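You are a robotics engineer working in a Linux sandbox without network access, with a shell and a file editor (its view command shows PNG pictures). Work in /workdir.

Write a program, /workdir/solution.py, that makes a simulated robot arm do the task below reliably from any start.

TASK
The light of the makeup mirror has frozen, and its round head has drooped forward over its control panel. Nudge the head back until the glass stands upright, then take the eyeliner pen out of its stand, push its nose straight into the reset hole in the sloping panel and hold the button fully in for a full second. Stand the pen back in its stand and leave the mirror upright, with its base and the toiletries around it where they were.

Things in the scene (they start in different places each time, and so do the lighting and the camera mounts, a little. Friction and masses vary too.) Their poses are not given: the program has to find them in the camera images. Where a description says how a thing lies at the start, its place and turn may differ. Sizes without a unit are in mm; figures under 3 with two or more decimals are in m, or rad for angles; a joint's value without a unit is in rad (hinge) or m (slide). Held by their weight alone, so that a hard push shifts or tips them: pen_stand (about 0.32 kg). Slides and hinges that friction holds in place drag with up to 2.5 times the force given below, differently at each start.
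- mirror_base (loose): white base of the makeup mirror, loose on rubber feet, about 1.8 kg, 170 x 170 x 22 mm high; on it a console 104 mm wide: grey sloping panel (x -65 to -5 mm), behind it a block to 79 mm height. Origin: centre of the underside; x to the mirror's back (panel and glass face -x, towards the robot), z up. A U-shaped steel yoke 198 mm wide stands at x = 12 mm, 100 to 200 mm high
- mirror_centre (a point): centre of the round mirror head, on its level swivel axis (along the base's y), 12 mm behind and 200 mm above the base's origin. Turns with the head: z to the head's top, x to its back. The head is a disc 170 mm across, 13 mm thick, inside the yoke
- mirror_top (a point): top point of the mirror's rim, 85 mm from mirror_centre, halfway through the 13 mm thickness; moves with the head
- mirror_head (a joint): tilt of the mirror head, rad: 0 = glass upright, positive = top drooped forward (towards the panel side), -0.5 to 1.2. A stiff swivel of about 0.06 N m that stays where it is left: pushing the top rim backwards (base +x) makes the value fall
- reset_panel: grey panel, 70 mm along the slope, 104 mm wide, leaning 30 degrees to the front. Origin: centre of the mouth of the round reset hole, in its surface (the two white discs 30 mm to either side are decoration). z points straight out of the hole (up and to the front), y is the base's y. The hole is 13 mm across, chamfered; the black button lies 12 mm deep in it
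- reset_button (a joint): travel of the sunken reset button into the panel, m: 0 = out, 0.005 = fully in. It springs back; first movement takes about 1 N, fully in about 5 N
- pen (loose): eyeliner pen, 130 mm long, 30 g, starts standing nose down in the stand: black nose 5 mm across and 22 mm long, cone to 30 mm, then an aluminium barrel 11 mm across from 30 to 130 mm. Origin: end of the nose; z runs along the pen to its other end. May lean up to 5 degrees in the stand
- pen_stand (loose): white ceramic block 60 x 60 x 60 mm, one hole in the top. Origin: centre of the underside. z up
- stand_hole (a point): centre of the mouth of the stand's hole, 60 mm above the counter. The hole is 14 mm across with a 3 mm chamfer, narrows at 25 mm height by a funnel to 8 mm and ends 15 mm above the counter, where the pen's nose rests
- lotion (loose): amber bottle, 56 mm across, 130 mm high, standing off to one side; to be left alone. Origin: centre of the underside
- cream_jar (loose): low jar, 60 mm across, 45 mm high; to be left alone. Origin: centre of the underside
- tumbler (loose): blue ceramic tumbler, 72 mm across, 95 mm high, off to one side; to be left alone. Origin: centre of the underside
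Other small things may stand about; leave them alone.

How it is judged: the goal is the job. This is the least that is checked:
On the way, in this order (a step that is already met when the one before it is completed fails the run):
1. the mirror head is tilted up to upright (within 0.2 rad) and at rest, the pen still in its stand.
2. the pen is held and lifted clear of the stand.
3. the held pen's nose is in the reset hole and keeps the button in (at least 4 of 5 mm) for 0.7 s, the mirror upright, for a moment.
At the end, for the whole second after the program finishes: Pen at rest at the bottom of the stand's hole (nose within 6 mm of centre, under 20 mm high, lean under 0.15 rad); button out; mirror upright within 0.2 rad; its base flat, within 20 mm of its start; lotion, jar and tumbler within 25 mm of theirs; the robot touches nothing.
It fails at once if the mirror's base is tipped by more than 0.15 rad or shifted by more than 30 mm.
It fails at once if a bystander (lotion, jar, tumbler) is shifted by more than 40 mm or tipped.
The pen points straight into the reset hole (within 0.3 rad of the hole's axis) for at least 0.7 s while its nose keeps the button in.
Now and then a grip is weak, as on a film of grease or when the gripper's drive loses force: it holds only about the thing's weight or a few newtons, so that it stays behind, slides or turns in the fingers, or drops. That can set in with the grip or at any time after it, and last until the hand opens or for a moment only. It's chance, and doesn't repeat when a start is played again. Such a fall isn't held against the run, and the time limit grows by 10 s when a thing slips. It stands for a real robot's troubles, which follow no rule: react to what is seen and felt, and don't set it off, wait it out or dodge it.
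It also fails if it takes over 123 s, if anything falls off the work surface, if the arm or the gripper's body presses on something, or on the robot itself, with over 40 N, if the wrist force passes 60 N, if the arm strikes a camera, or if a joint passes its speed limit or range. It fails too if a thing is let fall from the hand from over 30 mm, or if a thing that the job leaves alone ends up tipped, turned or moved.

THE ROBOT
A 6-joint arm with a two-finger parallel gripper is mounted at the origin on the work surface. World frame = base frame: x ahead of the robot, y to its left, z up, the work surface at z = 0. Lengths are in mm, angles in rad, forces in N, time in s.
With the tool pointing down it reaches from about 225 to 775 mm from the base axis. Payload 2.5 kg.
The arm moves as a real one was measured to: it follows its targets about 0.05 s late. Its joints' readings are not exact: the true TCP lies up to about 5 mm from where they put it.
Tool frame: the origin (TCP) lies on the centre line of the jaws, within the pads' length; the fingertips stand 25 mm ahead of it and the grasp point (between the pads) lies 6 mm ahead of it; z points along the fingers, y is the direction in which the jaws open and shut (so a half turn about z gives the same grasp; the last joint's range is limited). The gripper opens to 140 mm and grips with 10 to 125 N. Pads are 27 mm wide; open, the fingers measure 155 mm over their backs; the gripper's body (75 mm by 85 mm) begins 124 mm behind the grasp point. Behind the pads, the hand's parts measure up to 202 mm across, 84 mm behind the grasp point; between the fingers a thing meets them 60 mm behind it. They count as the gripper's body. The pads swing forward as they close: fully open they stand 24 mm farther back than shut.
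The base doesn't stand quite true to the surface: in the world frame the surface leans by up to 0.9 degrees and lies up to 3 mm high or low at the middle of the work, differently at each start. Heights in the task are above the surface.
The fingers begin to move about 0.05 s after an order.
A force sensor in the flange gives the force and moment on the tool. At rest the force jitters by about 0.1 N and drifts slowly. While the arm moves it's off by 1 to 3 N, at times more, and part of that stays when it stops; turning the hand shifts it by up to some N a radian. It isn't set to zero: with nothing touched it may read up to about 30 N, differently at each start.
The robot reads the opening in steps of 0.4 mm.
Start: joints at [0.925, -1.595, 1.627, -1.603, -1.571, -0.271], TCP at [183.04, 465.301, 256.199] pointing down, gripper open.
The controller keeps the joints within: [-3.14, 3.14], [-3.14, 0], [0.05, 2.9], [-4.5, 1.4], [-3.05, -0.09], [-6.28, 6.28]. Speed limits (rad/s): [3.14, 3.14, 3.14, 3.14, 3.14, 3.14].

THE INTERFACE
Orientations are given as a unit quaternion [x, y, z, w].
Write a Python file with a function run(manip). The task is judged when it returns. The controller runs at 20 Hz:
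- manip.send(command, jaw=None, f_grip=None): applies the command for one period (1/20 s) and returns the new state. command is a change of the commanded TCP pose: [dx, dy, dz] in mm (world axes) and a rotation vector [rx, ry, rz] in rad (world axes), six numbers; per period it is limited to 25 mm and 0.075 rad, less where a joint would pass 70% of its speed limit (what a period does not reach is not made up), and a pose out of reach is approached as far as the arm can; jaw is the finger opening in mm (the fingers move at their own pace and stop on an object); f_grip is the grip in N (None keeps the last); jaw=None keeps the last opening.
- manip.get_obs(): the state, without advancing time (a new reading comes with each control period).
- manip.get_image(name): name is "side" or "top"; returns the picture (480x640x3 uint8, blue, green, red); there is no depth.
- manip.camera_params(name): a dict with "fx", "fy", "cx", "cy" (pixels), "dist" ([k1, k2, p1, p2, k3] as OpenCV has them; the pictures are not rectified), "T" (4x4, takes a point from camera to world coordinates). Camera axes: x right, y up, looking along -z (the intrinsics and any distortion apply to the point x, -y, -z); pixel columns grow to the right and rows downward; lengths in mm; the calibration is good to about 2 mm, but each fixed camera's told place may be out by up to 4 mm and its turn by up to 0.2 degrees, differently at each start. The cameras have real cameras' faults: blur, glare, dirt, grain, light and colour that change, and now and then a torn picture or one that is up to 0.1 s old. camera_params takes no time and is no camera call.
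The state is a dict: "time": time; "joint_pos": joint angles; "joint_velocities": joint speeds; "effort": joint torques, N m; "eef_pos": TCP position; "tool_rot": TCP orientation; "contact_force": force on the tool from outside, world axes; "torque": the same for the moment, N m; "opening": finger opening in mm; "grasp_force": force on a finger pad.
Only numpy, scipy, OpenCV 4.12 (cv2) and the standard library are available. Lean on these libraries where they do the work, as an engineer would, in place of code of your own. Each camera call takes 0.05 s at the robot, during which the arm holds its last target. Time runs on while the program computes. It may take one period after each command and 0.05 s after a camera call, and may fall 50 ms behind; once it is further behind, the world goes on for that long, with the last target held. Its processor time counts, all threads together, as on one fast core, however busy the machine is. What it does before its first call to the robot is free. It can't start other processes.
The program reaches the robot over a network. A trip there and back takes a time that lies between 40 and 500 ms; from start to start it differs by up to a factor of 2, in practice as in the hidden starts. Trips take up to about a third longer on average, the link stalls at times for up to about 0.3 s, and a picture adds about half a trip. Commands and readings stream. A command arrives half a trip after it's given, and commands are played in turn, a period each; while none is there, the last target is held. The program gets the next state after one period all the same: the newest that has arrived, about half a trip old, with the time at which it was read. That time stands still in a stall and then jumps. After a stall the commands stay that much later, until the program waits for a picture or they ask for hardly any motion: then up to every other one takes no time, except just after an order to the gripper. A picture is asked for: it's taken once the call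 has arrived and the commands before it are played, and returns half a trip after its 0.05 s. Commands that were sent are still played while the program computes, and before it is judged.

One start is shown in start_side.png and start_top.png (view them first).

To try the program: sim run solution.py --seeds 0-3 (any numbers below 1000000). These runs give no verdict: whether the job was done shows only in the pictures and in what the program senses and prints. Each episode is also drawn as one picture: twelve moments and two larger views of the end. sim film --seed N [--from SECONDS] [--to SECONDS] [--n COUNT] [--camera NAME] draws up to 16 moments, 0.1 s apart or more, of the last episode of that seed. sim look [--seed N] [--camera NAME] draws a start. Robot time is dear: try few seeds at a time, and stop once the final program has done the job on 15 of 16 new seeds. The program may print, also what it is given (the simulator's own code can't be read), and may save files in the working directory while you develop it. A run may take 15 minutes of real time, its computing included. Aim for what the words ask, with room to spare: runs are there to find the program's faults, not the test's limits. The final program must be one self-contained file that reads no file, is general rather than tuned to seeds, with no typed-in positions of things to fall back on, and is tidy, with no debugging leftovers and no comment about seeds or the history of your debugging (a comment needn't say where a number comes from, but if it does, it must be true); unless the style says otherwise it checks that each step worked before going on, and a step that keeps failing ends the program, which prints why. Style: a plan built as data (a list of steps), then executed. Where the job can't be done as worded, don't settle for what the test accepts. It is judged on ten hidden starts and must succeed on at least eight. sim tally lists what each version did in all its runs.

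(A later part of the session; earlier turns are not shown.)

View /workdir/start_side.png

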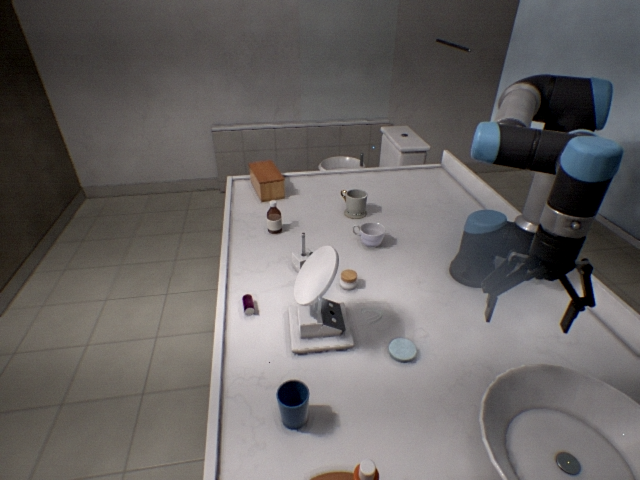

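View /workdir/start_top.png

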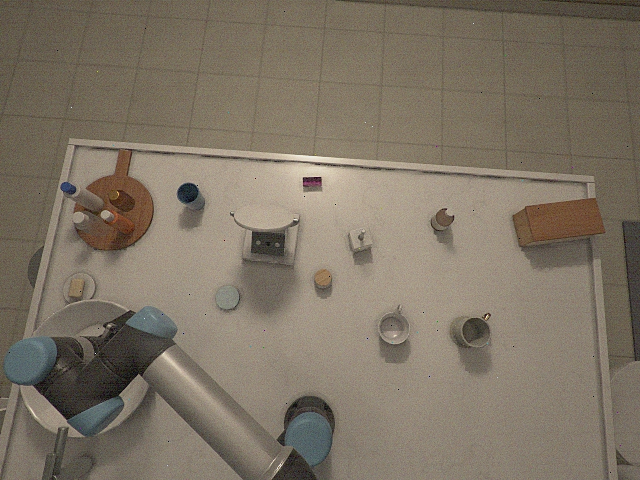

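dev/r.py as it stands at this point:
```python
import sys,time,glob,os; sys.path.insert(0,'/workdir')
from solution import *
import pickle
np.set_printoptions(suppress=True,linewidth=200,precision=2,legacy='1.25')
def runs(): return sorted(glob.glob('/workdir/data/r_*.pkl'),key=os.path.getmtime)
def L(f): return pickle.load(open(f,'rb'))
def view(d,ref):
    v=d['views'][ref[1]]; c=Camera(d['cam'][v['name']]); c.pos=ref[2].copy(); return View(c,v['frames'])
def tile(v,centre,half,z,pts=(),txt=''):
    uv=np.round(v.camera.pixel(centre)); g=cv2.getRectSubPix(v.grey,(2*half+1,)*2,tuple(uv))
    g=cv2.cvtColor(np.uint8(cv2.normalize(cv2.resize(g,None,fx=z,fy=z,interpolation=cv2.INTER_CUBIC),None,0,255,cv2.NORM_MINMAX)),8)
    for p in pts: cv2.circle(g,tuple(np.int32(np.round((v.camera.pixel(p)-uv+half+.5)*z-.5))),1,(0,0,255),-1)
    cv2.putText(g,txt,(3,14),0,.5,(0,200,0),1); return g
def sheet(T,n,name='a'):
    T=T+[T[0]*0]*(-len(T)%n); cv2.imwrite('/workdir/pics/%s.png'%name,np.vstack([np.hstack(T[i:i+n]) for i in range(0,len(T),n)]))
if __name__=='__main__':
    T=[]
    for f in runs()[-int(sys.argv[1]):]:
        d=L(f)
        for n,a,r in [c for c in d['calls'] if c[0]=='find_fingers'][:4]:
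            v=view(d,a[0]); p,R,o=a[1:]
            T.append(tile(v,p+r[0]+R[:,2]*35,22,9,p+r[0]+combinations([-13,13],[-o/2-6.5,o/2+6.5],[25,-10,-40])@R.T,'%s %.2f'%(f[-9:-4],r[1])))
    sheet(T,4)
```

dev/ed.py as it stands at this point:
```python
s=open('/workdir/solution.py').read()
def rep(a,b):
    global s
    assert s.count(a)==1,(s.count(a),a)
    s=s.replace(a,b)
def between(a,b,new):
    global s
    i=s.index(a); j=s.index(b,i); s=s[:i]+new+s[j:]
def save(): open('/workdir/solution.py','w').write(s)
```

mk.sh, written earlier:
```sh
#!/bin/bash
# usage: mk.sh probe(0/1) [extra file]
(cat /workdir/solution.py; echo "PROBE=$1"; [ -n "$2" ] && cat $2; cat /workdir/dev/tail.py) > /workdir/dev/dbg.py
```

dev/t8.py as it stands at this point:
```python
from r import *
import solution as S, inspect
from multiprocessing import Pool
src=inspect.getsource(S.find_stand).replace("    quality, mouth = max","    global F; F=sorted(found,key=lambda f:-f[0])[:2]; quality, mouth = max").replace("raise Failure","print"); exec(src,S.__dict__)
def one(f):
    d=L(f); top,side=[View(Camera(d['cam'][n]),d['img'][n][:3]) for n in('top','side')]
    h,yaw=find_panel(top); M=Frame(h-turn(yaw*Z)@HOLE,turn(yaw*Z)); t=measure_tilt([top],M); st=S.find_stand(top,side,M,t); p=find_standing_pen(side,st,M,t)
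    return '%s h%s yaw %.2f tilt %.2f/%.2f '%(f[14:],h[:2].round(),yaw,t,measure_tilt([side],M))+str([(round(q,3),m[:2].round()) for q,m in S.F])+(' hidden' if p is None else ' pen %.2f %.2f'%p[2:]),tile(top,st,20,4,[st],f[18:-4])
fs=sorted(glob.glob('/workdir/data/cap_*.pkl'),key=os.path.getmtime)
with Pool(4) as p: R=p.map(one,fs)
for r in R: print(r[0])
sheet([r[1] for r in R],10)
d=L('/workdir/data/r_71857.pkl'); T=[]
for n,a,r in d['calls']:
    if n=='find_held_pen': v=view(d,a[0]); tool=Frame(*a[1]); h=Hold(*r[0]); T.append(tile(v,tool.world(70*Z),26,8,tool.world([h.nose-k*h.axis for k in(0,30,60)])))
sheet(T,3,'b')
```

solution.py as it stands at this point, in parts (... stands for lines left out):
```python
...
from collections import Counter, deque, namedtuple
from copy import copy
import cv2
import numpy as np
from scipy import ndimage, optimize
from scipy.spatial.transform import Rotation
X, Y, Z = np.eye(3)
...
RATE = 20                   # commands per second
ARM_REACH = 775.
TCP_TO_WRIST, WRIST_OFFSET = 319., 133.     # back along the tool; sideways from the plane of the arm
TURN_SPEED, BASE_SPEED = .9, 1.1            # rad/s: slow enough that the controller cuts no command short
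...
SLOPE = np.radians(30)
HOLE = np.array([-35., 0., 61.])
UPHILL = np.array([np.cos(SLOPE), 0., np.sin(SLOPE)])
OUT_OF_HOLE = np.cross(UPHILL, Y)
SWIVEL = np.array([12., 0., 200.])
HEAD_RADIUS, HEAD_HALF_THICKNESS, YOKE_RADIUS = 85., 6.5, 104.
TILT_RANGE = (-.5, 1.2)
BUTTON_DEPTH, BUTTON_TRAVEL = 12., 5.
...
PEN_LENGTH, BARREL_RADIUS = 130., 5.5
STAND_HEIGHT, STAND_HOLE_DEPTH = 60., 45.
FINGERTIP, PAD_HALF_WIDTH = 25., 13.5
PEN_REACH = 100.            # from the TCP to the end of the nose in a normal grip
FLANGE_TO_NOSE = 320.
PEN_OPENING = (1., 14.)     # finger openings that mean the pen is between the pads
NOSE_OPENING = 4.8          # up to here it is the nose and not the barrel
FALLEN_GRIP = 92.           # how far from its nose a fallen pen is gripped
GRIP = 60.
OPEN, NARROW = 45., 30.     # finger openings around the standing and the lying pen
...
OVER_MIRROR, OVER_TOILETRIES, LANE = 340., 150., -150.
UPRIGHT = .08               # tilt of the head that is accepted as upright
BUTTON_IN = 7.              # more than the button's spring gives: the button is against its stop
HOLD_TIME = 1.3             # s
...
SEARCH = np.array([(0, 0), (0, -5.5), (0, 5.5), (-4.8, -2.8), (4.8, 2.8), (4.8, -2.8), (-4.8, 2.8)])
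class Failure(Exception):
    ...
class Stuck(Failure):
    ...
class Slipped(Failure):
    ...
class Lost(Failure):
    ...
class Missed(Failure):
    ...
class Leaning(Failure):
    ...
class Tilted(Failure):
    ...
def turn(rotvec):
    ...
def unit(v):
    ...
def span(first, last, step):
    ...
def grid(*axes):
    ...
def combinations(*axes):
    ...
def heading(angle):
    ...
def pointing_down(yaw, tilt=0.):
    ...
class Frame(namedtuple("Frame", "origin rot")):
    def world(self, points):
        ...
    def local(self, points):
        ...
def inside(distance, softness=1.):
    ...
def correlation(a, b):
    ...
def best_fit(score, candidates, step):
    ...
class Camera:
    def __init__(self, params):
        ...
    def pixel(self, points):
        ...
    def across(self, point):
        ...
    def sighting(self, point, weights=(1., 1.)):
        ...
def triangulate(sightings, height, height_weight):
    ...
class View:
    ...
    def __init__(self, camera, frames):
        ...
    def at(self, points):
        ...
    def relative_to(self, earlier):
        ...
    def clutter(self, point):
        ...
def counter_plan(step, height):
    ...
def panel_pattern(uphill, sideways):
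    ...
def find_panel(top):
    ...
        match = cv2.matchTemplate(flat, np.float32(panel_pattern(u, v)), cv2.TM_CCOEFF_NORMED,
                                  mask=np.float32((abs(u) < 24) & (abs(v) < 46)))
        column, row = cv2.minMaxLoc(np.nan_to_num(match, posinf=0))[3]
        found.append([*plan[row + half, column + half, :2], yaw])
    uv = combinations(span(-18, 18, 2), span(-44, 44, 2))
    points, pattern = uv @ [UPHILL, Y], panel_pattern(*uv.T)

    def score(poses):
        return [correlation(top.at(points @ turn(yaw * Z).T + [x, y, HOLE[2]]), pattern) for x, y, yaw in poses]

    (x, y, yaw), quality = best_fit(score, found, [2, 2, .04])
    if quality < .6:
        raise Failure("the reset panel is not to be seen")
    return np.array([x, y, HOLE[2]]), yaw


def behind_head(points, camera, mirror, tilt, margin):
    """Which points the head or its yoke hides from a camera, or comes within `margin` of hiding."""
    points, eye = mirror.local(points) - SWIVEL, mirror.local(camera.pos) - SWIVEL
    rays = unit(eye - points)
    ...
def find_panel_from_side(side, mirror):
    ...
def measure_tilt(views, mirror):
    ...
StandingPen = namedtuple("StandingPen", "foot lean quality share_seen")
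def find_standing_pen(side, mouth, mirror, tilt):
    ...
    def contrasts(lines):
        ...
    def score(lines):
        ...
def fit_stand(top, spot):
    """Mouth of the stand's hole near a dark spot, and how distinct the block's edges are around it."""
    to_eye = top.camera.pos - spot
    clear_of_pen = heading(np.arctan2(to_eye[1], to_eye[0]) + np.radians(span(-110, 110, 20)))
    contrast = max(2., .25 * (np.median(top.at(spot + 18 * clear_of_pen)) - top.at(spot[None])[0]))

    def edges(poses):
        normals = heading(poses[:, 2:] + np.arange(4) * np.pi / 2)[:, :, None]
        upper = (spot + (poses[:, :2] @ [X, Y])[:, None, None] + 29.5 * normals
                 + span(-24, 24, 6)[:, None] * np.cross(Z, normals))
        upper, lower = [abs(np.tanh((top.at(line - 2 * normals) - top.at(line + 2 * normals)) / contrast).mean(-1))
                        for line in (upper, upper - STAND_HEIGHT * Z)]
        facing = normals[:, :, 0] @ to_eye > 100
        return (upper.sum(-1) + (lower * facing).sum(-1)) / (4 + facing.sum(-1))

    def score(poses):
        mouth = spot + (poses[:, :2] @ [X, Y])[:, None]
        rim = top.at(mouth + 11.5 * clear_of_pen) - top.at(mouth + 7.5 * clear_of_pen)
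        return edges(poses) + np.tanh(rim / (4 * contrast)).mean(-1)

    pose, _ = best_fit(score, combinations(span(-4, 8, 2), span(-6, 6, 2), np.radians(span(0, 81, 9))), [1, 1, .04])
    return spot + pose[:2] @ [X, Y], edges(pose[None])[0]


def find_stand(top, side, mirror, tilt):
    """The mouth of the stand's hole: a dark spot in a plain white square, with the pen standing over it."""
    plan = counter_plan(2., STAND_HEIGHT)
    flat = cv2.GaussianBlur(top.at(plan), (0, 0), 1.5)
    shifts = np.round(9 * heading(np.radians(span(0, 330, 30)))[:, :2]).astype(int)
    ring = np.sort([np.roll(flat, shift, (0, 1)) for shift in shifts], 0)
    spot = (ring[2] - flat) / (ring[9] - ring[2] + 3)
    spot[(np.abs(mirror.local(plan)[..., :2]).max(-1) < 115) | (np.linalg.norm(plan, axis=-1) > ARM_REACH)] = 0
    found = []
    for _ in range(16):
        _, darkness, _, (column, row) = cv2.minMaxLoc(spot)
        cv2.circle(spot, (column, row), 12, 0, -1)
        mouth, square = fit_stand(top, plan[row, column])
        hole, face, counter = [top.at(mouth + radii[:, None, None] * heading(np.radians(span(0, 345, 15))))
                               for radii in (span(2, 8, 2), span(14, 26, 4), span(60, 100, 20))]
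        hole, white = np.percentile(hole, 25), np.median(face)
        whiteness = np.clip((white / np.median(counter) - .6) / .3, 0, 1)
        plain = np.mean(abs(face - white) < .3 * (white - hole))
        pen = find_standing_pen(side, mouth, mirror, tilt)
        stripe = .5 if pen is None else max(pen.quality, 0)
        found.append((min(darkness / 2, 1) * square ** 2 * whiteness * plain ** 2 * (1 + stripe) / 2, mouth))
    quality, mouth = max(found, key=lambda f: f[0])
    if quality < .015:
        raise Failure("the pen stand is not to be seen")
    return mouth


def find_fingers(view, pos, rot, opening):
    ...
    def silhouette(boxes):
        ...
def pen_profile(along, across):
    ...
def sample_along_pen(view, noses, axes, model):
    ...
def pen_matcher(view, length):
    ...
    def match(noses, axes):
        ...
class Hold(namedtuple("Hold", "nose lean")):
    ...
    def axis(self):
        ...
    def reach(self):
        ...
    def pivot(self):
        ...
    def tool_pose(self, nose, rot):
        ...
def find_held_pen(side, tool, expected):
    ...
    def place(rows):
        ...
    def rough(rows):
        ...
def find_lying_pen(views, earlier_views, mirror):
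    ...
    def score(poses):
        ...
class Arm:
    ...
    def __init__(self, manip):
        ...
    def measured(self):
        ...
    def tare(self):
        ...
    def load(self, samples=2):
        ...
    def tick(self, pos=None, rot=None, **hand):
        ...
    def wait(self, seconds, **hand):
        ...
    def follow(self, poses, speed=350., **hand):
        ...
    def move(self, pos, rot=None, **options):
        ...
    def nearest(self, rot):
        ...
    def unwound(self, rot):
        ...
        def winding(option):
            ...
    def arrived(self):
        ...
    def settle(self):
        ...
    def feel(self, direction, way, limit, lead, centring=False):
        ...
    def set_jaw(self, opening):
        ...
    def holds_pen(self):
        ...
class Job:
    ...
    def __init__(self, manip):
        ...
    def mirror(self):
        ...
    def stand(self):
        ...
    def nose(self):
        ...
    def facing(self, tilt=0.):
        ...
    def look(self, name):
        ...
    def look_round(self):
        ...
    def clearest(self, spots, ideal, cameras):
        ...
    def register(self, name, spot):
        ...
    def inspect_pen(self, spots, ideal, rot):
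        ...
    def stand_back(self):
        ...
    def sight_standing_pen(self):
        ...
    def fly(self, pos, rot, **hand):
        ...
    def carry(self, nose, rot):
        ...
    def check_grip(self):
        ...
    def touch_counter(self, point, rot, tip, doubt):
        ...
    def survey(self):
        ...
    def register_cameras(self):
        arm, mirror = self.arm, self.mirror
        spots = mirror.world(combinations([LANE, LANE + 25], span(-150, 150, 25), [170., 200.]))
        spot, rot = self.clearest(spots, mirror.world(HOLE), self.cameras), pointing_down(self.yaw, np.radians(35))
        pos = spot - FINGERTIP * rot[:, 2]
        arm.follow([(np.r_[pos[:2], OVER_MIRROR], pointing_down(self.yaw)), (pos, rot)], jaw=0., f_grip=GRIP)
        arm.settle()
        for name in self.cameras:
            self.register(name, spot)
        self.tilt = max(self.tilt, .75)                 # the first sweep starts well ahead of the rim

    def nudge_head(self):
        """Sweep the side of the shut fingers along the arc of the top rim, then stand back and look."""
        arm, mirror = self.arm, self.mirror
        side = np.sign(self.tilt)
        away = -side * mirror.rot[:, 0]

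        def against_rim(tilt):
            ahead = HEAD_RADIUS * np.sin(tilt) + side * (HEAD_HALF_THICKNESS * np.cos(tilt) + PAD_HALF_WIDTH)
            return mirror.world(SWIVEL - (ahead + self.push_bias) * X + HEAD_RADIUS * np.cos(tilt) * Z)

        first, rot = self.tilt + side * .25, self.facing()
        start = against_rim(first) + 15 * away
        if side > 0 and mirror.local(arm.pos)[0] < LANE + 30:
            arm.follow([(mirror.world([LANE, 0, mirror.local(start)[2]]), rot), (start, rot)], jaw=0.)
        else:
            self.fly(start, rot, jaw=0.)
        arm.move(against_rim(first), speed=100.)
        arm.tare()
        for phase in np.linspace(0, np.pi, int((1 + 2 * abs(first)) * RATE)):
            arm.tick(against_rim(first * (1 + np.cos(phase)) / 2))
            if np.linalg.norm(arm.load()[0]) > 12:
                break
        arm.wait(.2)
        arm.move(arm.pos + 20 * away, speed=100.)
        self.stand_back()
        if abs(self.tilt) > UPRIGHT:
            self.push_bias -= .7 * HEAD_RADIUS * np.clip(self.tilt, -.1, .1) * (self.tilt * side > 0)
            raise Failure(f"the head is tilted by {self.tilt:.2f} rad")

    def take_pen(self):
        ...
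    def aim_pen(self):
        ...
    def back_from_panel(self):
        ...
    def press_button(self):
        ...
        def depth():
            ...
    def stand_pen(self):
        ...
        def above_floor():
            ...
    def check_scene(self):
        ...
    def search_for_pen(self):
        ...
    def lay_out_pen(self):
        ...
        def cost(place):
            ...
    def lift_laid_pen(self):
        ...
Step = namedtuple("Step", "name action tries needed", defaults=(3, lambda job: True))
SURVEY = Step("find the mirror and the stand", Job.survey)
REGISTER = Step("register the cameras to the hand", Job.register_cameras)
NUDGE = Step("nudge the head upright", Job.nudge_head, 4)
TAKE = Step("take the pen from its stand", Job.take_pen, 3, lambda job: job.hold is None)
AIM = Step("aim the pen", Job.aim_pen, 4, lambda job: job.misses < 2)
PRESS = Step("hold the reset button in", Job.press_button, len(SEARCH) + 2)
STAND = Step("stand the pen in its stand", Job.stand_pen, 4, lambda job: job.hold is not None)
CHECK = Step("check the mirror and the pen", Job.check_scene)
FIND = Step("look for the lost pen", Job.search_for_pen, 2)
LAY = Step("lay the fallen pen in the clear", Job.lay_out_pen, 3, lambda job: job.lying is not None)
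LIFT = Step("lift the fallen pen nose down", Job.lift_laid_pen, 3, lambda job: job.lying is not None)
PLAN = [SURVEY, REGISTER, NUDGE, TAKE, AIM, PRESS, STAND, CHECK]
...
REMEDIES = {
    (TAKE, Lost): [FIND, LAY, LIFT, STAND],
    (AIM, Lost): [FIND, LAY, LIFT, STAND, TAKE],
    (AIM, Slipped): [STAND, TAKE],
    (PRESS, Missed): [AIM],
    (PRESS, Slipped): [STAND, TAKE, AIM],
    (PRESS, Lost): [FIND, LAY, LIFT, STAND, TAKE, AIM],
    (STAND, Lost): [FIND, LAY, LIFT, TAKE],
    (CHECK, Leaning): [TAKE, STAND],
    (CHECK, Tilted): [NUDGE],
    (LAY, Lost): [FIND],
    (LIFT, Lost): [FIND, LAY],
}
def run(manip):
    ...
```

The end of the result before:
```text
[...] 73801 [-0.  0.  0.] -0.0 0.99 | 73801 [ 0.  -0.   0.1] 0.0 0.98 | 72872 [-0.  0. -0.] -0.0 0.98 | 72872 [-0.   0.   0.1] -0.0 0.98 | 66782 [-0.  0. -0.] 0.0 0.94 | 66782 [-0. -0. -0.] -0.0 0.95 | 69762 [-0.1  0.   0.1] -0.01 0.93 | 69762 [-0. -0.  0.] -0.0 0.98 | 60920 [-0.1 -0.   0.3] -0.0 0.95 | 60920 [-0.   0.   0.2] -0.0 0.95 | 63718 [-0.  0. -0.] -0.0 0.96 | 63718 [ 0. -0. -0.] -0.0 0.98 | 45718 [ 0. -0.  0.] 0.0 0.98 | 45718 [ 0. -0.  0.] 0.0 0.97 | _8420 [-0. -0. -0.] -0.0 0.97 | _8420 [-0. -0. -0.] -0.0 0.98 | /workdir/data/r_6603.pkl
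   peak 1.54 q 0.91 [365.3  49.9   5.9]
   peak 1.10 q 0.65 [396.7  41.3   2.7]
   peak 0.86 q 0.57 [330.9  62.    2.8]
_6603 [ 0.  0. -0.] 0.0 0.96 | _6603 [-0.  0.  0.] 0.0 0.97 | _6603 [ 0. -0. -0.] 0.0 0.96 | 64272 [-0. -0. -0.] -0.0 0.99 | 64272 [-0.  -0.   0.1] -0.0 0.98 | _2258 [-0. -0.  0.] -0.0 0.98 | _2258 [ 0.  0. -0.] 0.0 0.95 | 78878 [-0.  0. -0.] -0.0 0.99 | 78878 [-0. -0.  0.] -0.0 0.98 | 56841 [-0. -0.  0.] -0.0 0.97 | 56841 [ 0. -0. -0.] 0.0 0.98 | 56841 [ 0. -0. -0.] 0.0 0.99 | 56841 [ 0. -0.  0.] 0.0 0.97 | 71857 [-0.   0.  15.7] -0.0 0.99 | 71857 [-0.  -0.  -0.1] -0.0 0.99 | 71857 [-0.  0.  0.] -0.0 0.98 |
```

```bash
cd /workdir/dev; python3 - <<'E'
from r import *
d=L('/workdir/data/r_56841.pkl'); print([(t[:3],round(o['time']),round(o['grasp_force'],1),round(o['opening'],1)) for t,p,R,o in d['log'][::25] if 27<o['time']<72])
from ed import *
rep("        self.tilt = max(self.tilt, .75)                 # the first sweep starts well ahead of the rim\n","")
rep("self.tilt + side * .25","self.tilt + side * .3")
rep("self.push_bias -= .7 * HEAD_RADIUS * np.clip(self.tilt, -.1, .1) * (self.tilt * side > 0)","self.push_bias -= .8 * HEAD_RADIUS * np.clip(self.tilt, -.15, .15)")
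rep('''    def score(poses):
        mouth = spot + (poses[:, :2] @ [X, Y])[:, None]
        rim = top.at(mouth + 11.5 * clear_of_pen) - top.at(mouth + 7.5 * clear_of_pen)
        return edges(poses) + np.tanh(rim / (4 * contrast)).mean(-1)

    pose, _ = best_fit(score, combinations(span(-4, 8, 2), span(-6, 6, 2), np.radians(span(0, 81, 9))), [1, 1, .04])
    return spot + pose[:2] @ [X, Y], edges(pose[None])[0]
''','''    def rim(poses):
        mouth = spot + (poses[:, :2] @ [X, Y])[:, None]
        step = top.at(mouth + 11.5 * clear_of_pen) - top.at(mouth + 7.5 * clear_of_pen)
        return np.tanh(step / (4 * contrast)).mean(-1)

    pose, _ = best_fit(lambda poses: edges(poses) + rim(poses),
                       combinations(span(-4, 8, 2), span(-6, 6, 2), np.radians(span(0, 81, 9))), [1, 1, .04])
    return spot + pose[:2] @ [X, Y], edges(pose[None])[0] ** 2 * np.clip(2 * rim(pose[None])[0], 0, 1)
''')
rep("and how distinct the block's edges are around it.","and how distinct its rim and the block's edges are.")
rep("mouth, square = fit_stand","mouth, outline = fit_stand"); rep("* square ** 2 * whiteness","* outline * whiteness")
save()
E
cd ..; python3 dev/t8.py | grep -o '\[(.*)\]' | python3 -c "
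import sys; from numpy import array
print(sorted((round(a[0]/max(b[0],1e-3),1),a[0],a[1].tolist()) for a,b in map(eval,sys.stdin))[:6])"
cat > dev/fA.py <<'E'
# overshoot of the head, and an aim that is 7.5 mm off
_init=Job.__init__
def init(self,m): _init(self,m); self.push_bias=-12.
Job.__init__=init
SEARCH=SEARCH+[1.5,-7.5]
E
cat > dev/fB.py <<'E'
# undershoot of the head, the pen stays behind once, and the stand is misjudged by 4 mm on the way back
_init=Job.__init__
def init(self,m): _init(self,m); self.push_bias=14.
Job.__init__=init
_mv=Arm.move; _once=[]
def move(self,pos,rot=None,**k):
    if k.get('speed')==70. and not _once: _once.append(1); self.wait(.3,jaw=16.); _mv(self,pos+20*Z,rot,**k); self.wait(.3,jaw=0.); return
    _mv(self,pos,rot,**k)
Arm.move=move
def _off(job): job.mouth=job.mouth+[3,3,0]
PLAN.insert(6,Step('off',_off))
E
dev/mk.sh 0 dev/fA.py; sim run dev/dbg.py --seeds 15 | grep -v -e 'find_panel' -e drawn -e find_fingers; dev/mk.sh 0 dev/fB.py; sim run dev/dbg.py --seeds 10 | grep -v -e 'find_panel' -e drawn -e find_fingers
```

```text
[('tak', 28, 0.0, 17.3), ('tak', 29, 12.4, 10.7), ('aim', 31, 12.4, 10.7), ('aim', 32, 12.4, 10.7), ('aim', 33, 12.4, 10.7), ('aim', 36, 12.4, 10.7), ('pre', 38, 12.4, 10.7), ('pre', 39, 12.4, 10.7), ('pre', 40, 12.4, 10.7), ('pre', 41, 12.4, 10.7), ('pre', 43, 12.4, 10.7), ('pre', 44, 12.4, 10.7), ('pre', 45, 12.4, 10.7), ('pre', 46, 12.4, 10.7), ('pre', 48, 12.4, 10.7), ('pre', 49, 58.2, 9.6), ('sta', 50, 58.2, 9.6), ('sta', 51, 58.2, 9.6), ('sta', 53, 58.2, 9.6), ('sta', 56, 58.2, 9.6), ('sta', 57, 58.2, 9.6), ('sta', 58, 58.2, 9.6), ('sta', 59, 58.2, 9.6), ('sta', 61, 58.2, 9.6), ('sta', 62, 58.2, 9.6), ('sta', 63, 58.2, 9.6), ('sta', 64, 58.2, 9.6), ('sta', 66, 58.2, 9.6), ('sta', 67, 59.5, 9.6), ('sta', 68, 0.0, 45.0), ('tak', 69, 0.0, 45.0), ('tak', 71, 0.0, 36.9), ('tak', 72, 58.2, 9.2)]
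[(4.7, 0.2, [630.0, 212.0]), (5.1, 0.091, [629.0, -238.0]), (5.1, 0.283, [645.0, 117.0]), (5.4, 0.247, [592.0, 112.0]), (7.5, 0.316, [663.0, -127.0]), (8.1, 0.26, [528.0, 163.0])]
seed 15: ran (89.41 s, 2.51 s of it while the program computed)
  peaks (forces smoothed over 0.04 s; joint_speed as a share of its limit): {'wrist_N': 19.7, 'joint_speed': 0.44}
  printed:
             measure_tilt 0.68
             find_stand [ 628.82 -237.78   60.  ]
      1.5 s  find the mirror and the stand: done
      9.7 s  register the cameras to the hand: done
             measure_tilt -0.22
     19.3 s  nudge the head upright: the head is tilted by -0.22 rad
             measure_tilt -0.06
     28.6 s  nudge the head upright: done
             find_standing_pen [ 633.15 -245.59   59.56] [ 0.23 -0.01 -0.  ] 0.095 1.0
     38.4 s  take the pen from its stand: done
             find_held_pen [ -3.09  -0.   103.66] -0.015 0.99
     44.2 s  aim the pen: done
             feel True way 28.0 got 7.3 F(tool) [-1.09  0.88 -5.89] side [0. 0. 0.]
     48.2 s  hold the reset button in: the nose met the panel beside the hole
             find_held_pen [ -3.09  -0.   103.41] -0.013 0.985
     51.9 s  aim the pen: done
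             feel True way 28.0 got 7.0 F(tool) [-0.66  1.26 -6.59] side [0. 0. 0.]
     55.6 s  hold the reset button in: the nose met the panel beside the hole
             feel True way 28.0 got 21.6 F(tool) [-0.27 -0.21 -3.4 ] side [-0.07 -0.06 -0.02]
             feel True way 9.4 got 1.1 F(tool) [-0.82  0.85 -8.71] side [-0. -0. -0.]
     65.4 s  hold the reset button in: done
             find_held_pen [ -4.36  -0.   103.26] -0.007 0.985
             feel False way 41.9 got 41.7 F(tool) [ 0.34 -0.11 -0.3 ] side [0. 0. 0.]
             feel True way 18.3 got 12.0 F(tool) [-0.71 -0.29 -5.88] side [0. 0. 0.]
     82.8 s  stand the pen in its stand: done
             measure_tilt -0.06
             find_standing_pen [ 628.75 -245.29   60.  ] [ 0.19 -0.01 -0.  ] -0.033 1.0
    The side camera has no clear sight of the pen: its seat was checked by touch only.
     86.6 s  check the mirror and the pen: done
       mirror [599.55 142.25  -0.  ] -0.42 stand [ 629.95 -245.35   60.  ]
       saved /workdir/data/r_59267.pkl
1 run
seed 10: ran (88.34 s, 2.94 s of it while the program computed)
  peaks (forces smoothed over 0.04 s; joint_speed as a share of its limit): {'wrist_N': 14.75, 'joint_speed': 0.52}
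  printed:
             measure_tilt 0.5
             find_stand [ 576.14 -147.29   60.  ]
      1.3 s  find the mirror and the stand: done
      8.1 s  register the cameras to the hand: done
             measure_tilt 0.16
     17.0 s  nudge the head upright: the head is tilted by 0.16 rad
             measure_tilt 0.07
     25.2 s  nudge the head upright: done
             find_standing_pen None
     35.4 s  take the pen from its stand: the pen is not in the hand
             find_standing_pen None
             find_lying_pen None
     40.8 s  look for the lost pen: done
     50.4 s  take the pen from its stand: done
             find_held_pen [ -1.27   0.   103.09] -0.024 0.968
     54.7 s  aim the pen: done
             feel True way 28.0 got 22.9 F(tool) [-0.58  0.44 -3.09] side [ 0. -0.  0.]
             feel True way 8.1 got 1.3 F(tool) [-1.45  1.22 -8.81] side [0. 0. 0.]
     65.4 s  hold the reset button in: done
     65.4 s  off: done
             find_held_pen [ -1.73   0.   101.43] -0.039 0.974
             feel False way 42.0 got 41.5 F(tool) [-0.13  0.17  0.23] side [-1.02 -1.23  0.  ]
             feel True way 18.5 got 10.7 F(tool) [-1.44 -0.   -6.9 ] side [-0.49 -0.07  0.  ]
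     82.5 s  stand the pen in its stand: done
             measure_tilt 0.05
             find_standing_pen None
    The side camera has no clear sight of the pen: its seat was checked by touch only.
     85.8 s  check the mirror and the pen: done
       mirror [606.27  99.23   2.75] -0.38 stand [ 574.03 -149.03   62.75]
       saved /workdir/data/r_6603.pkl
1 run
```

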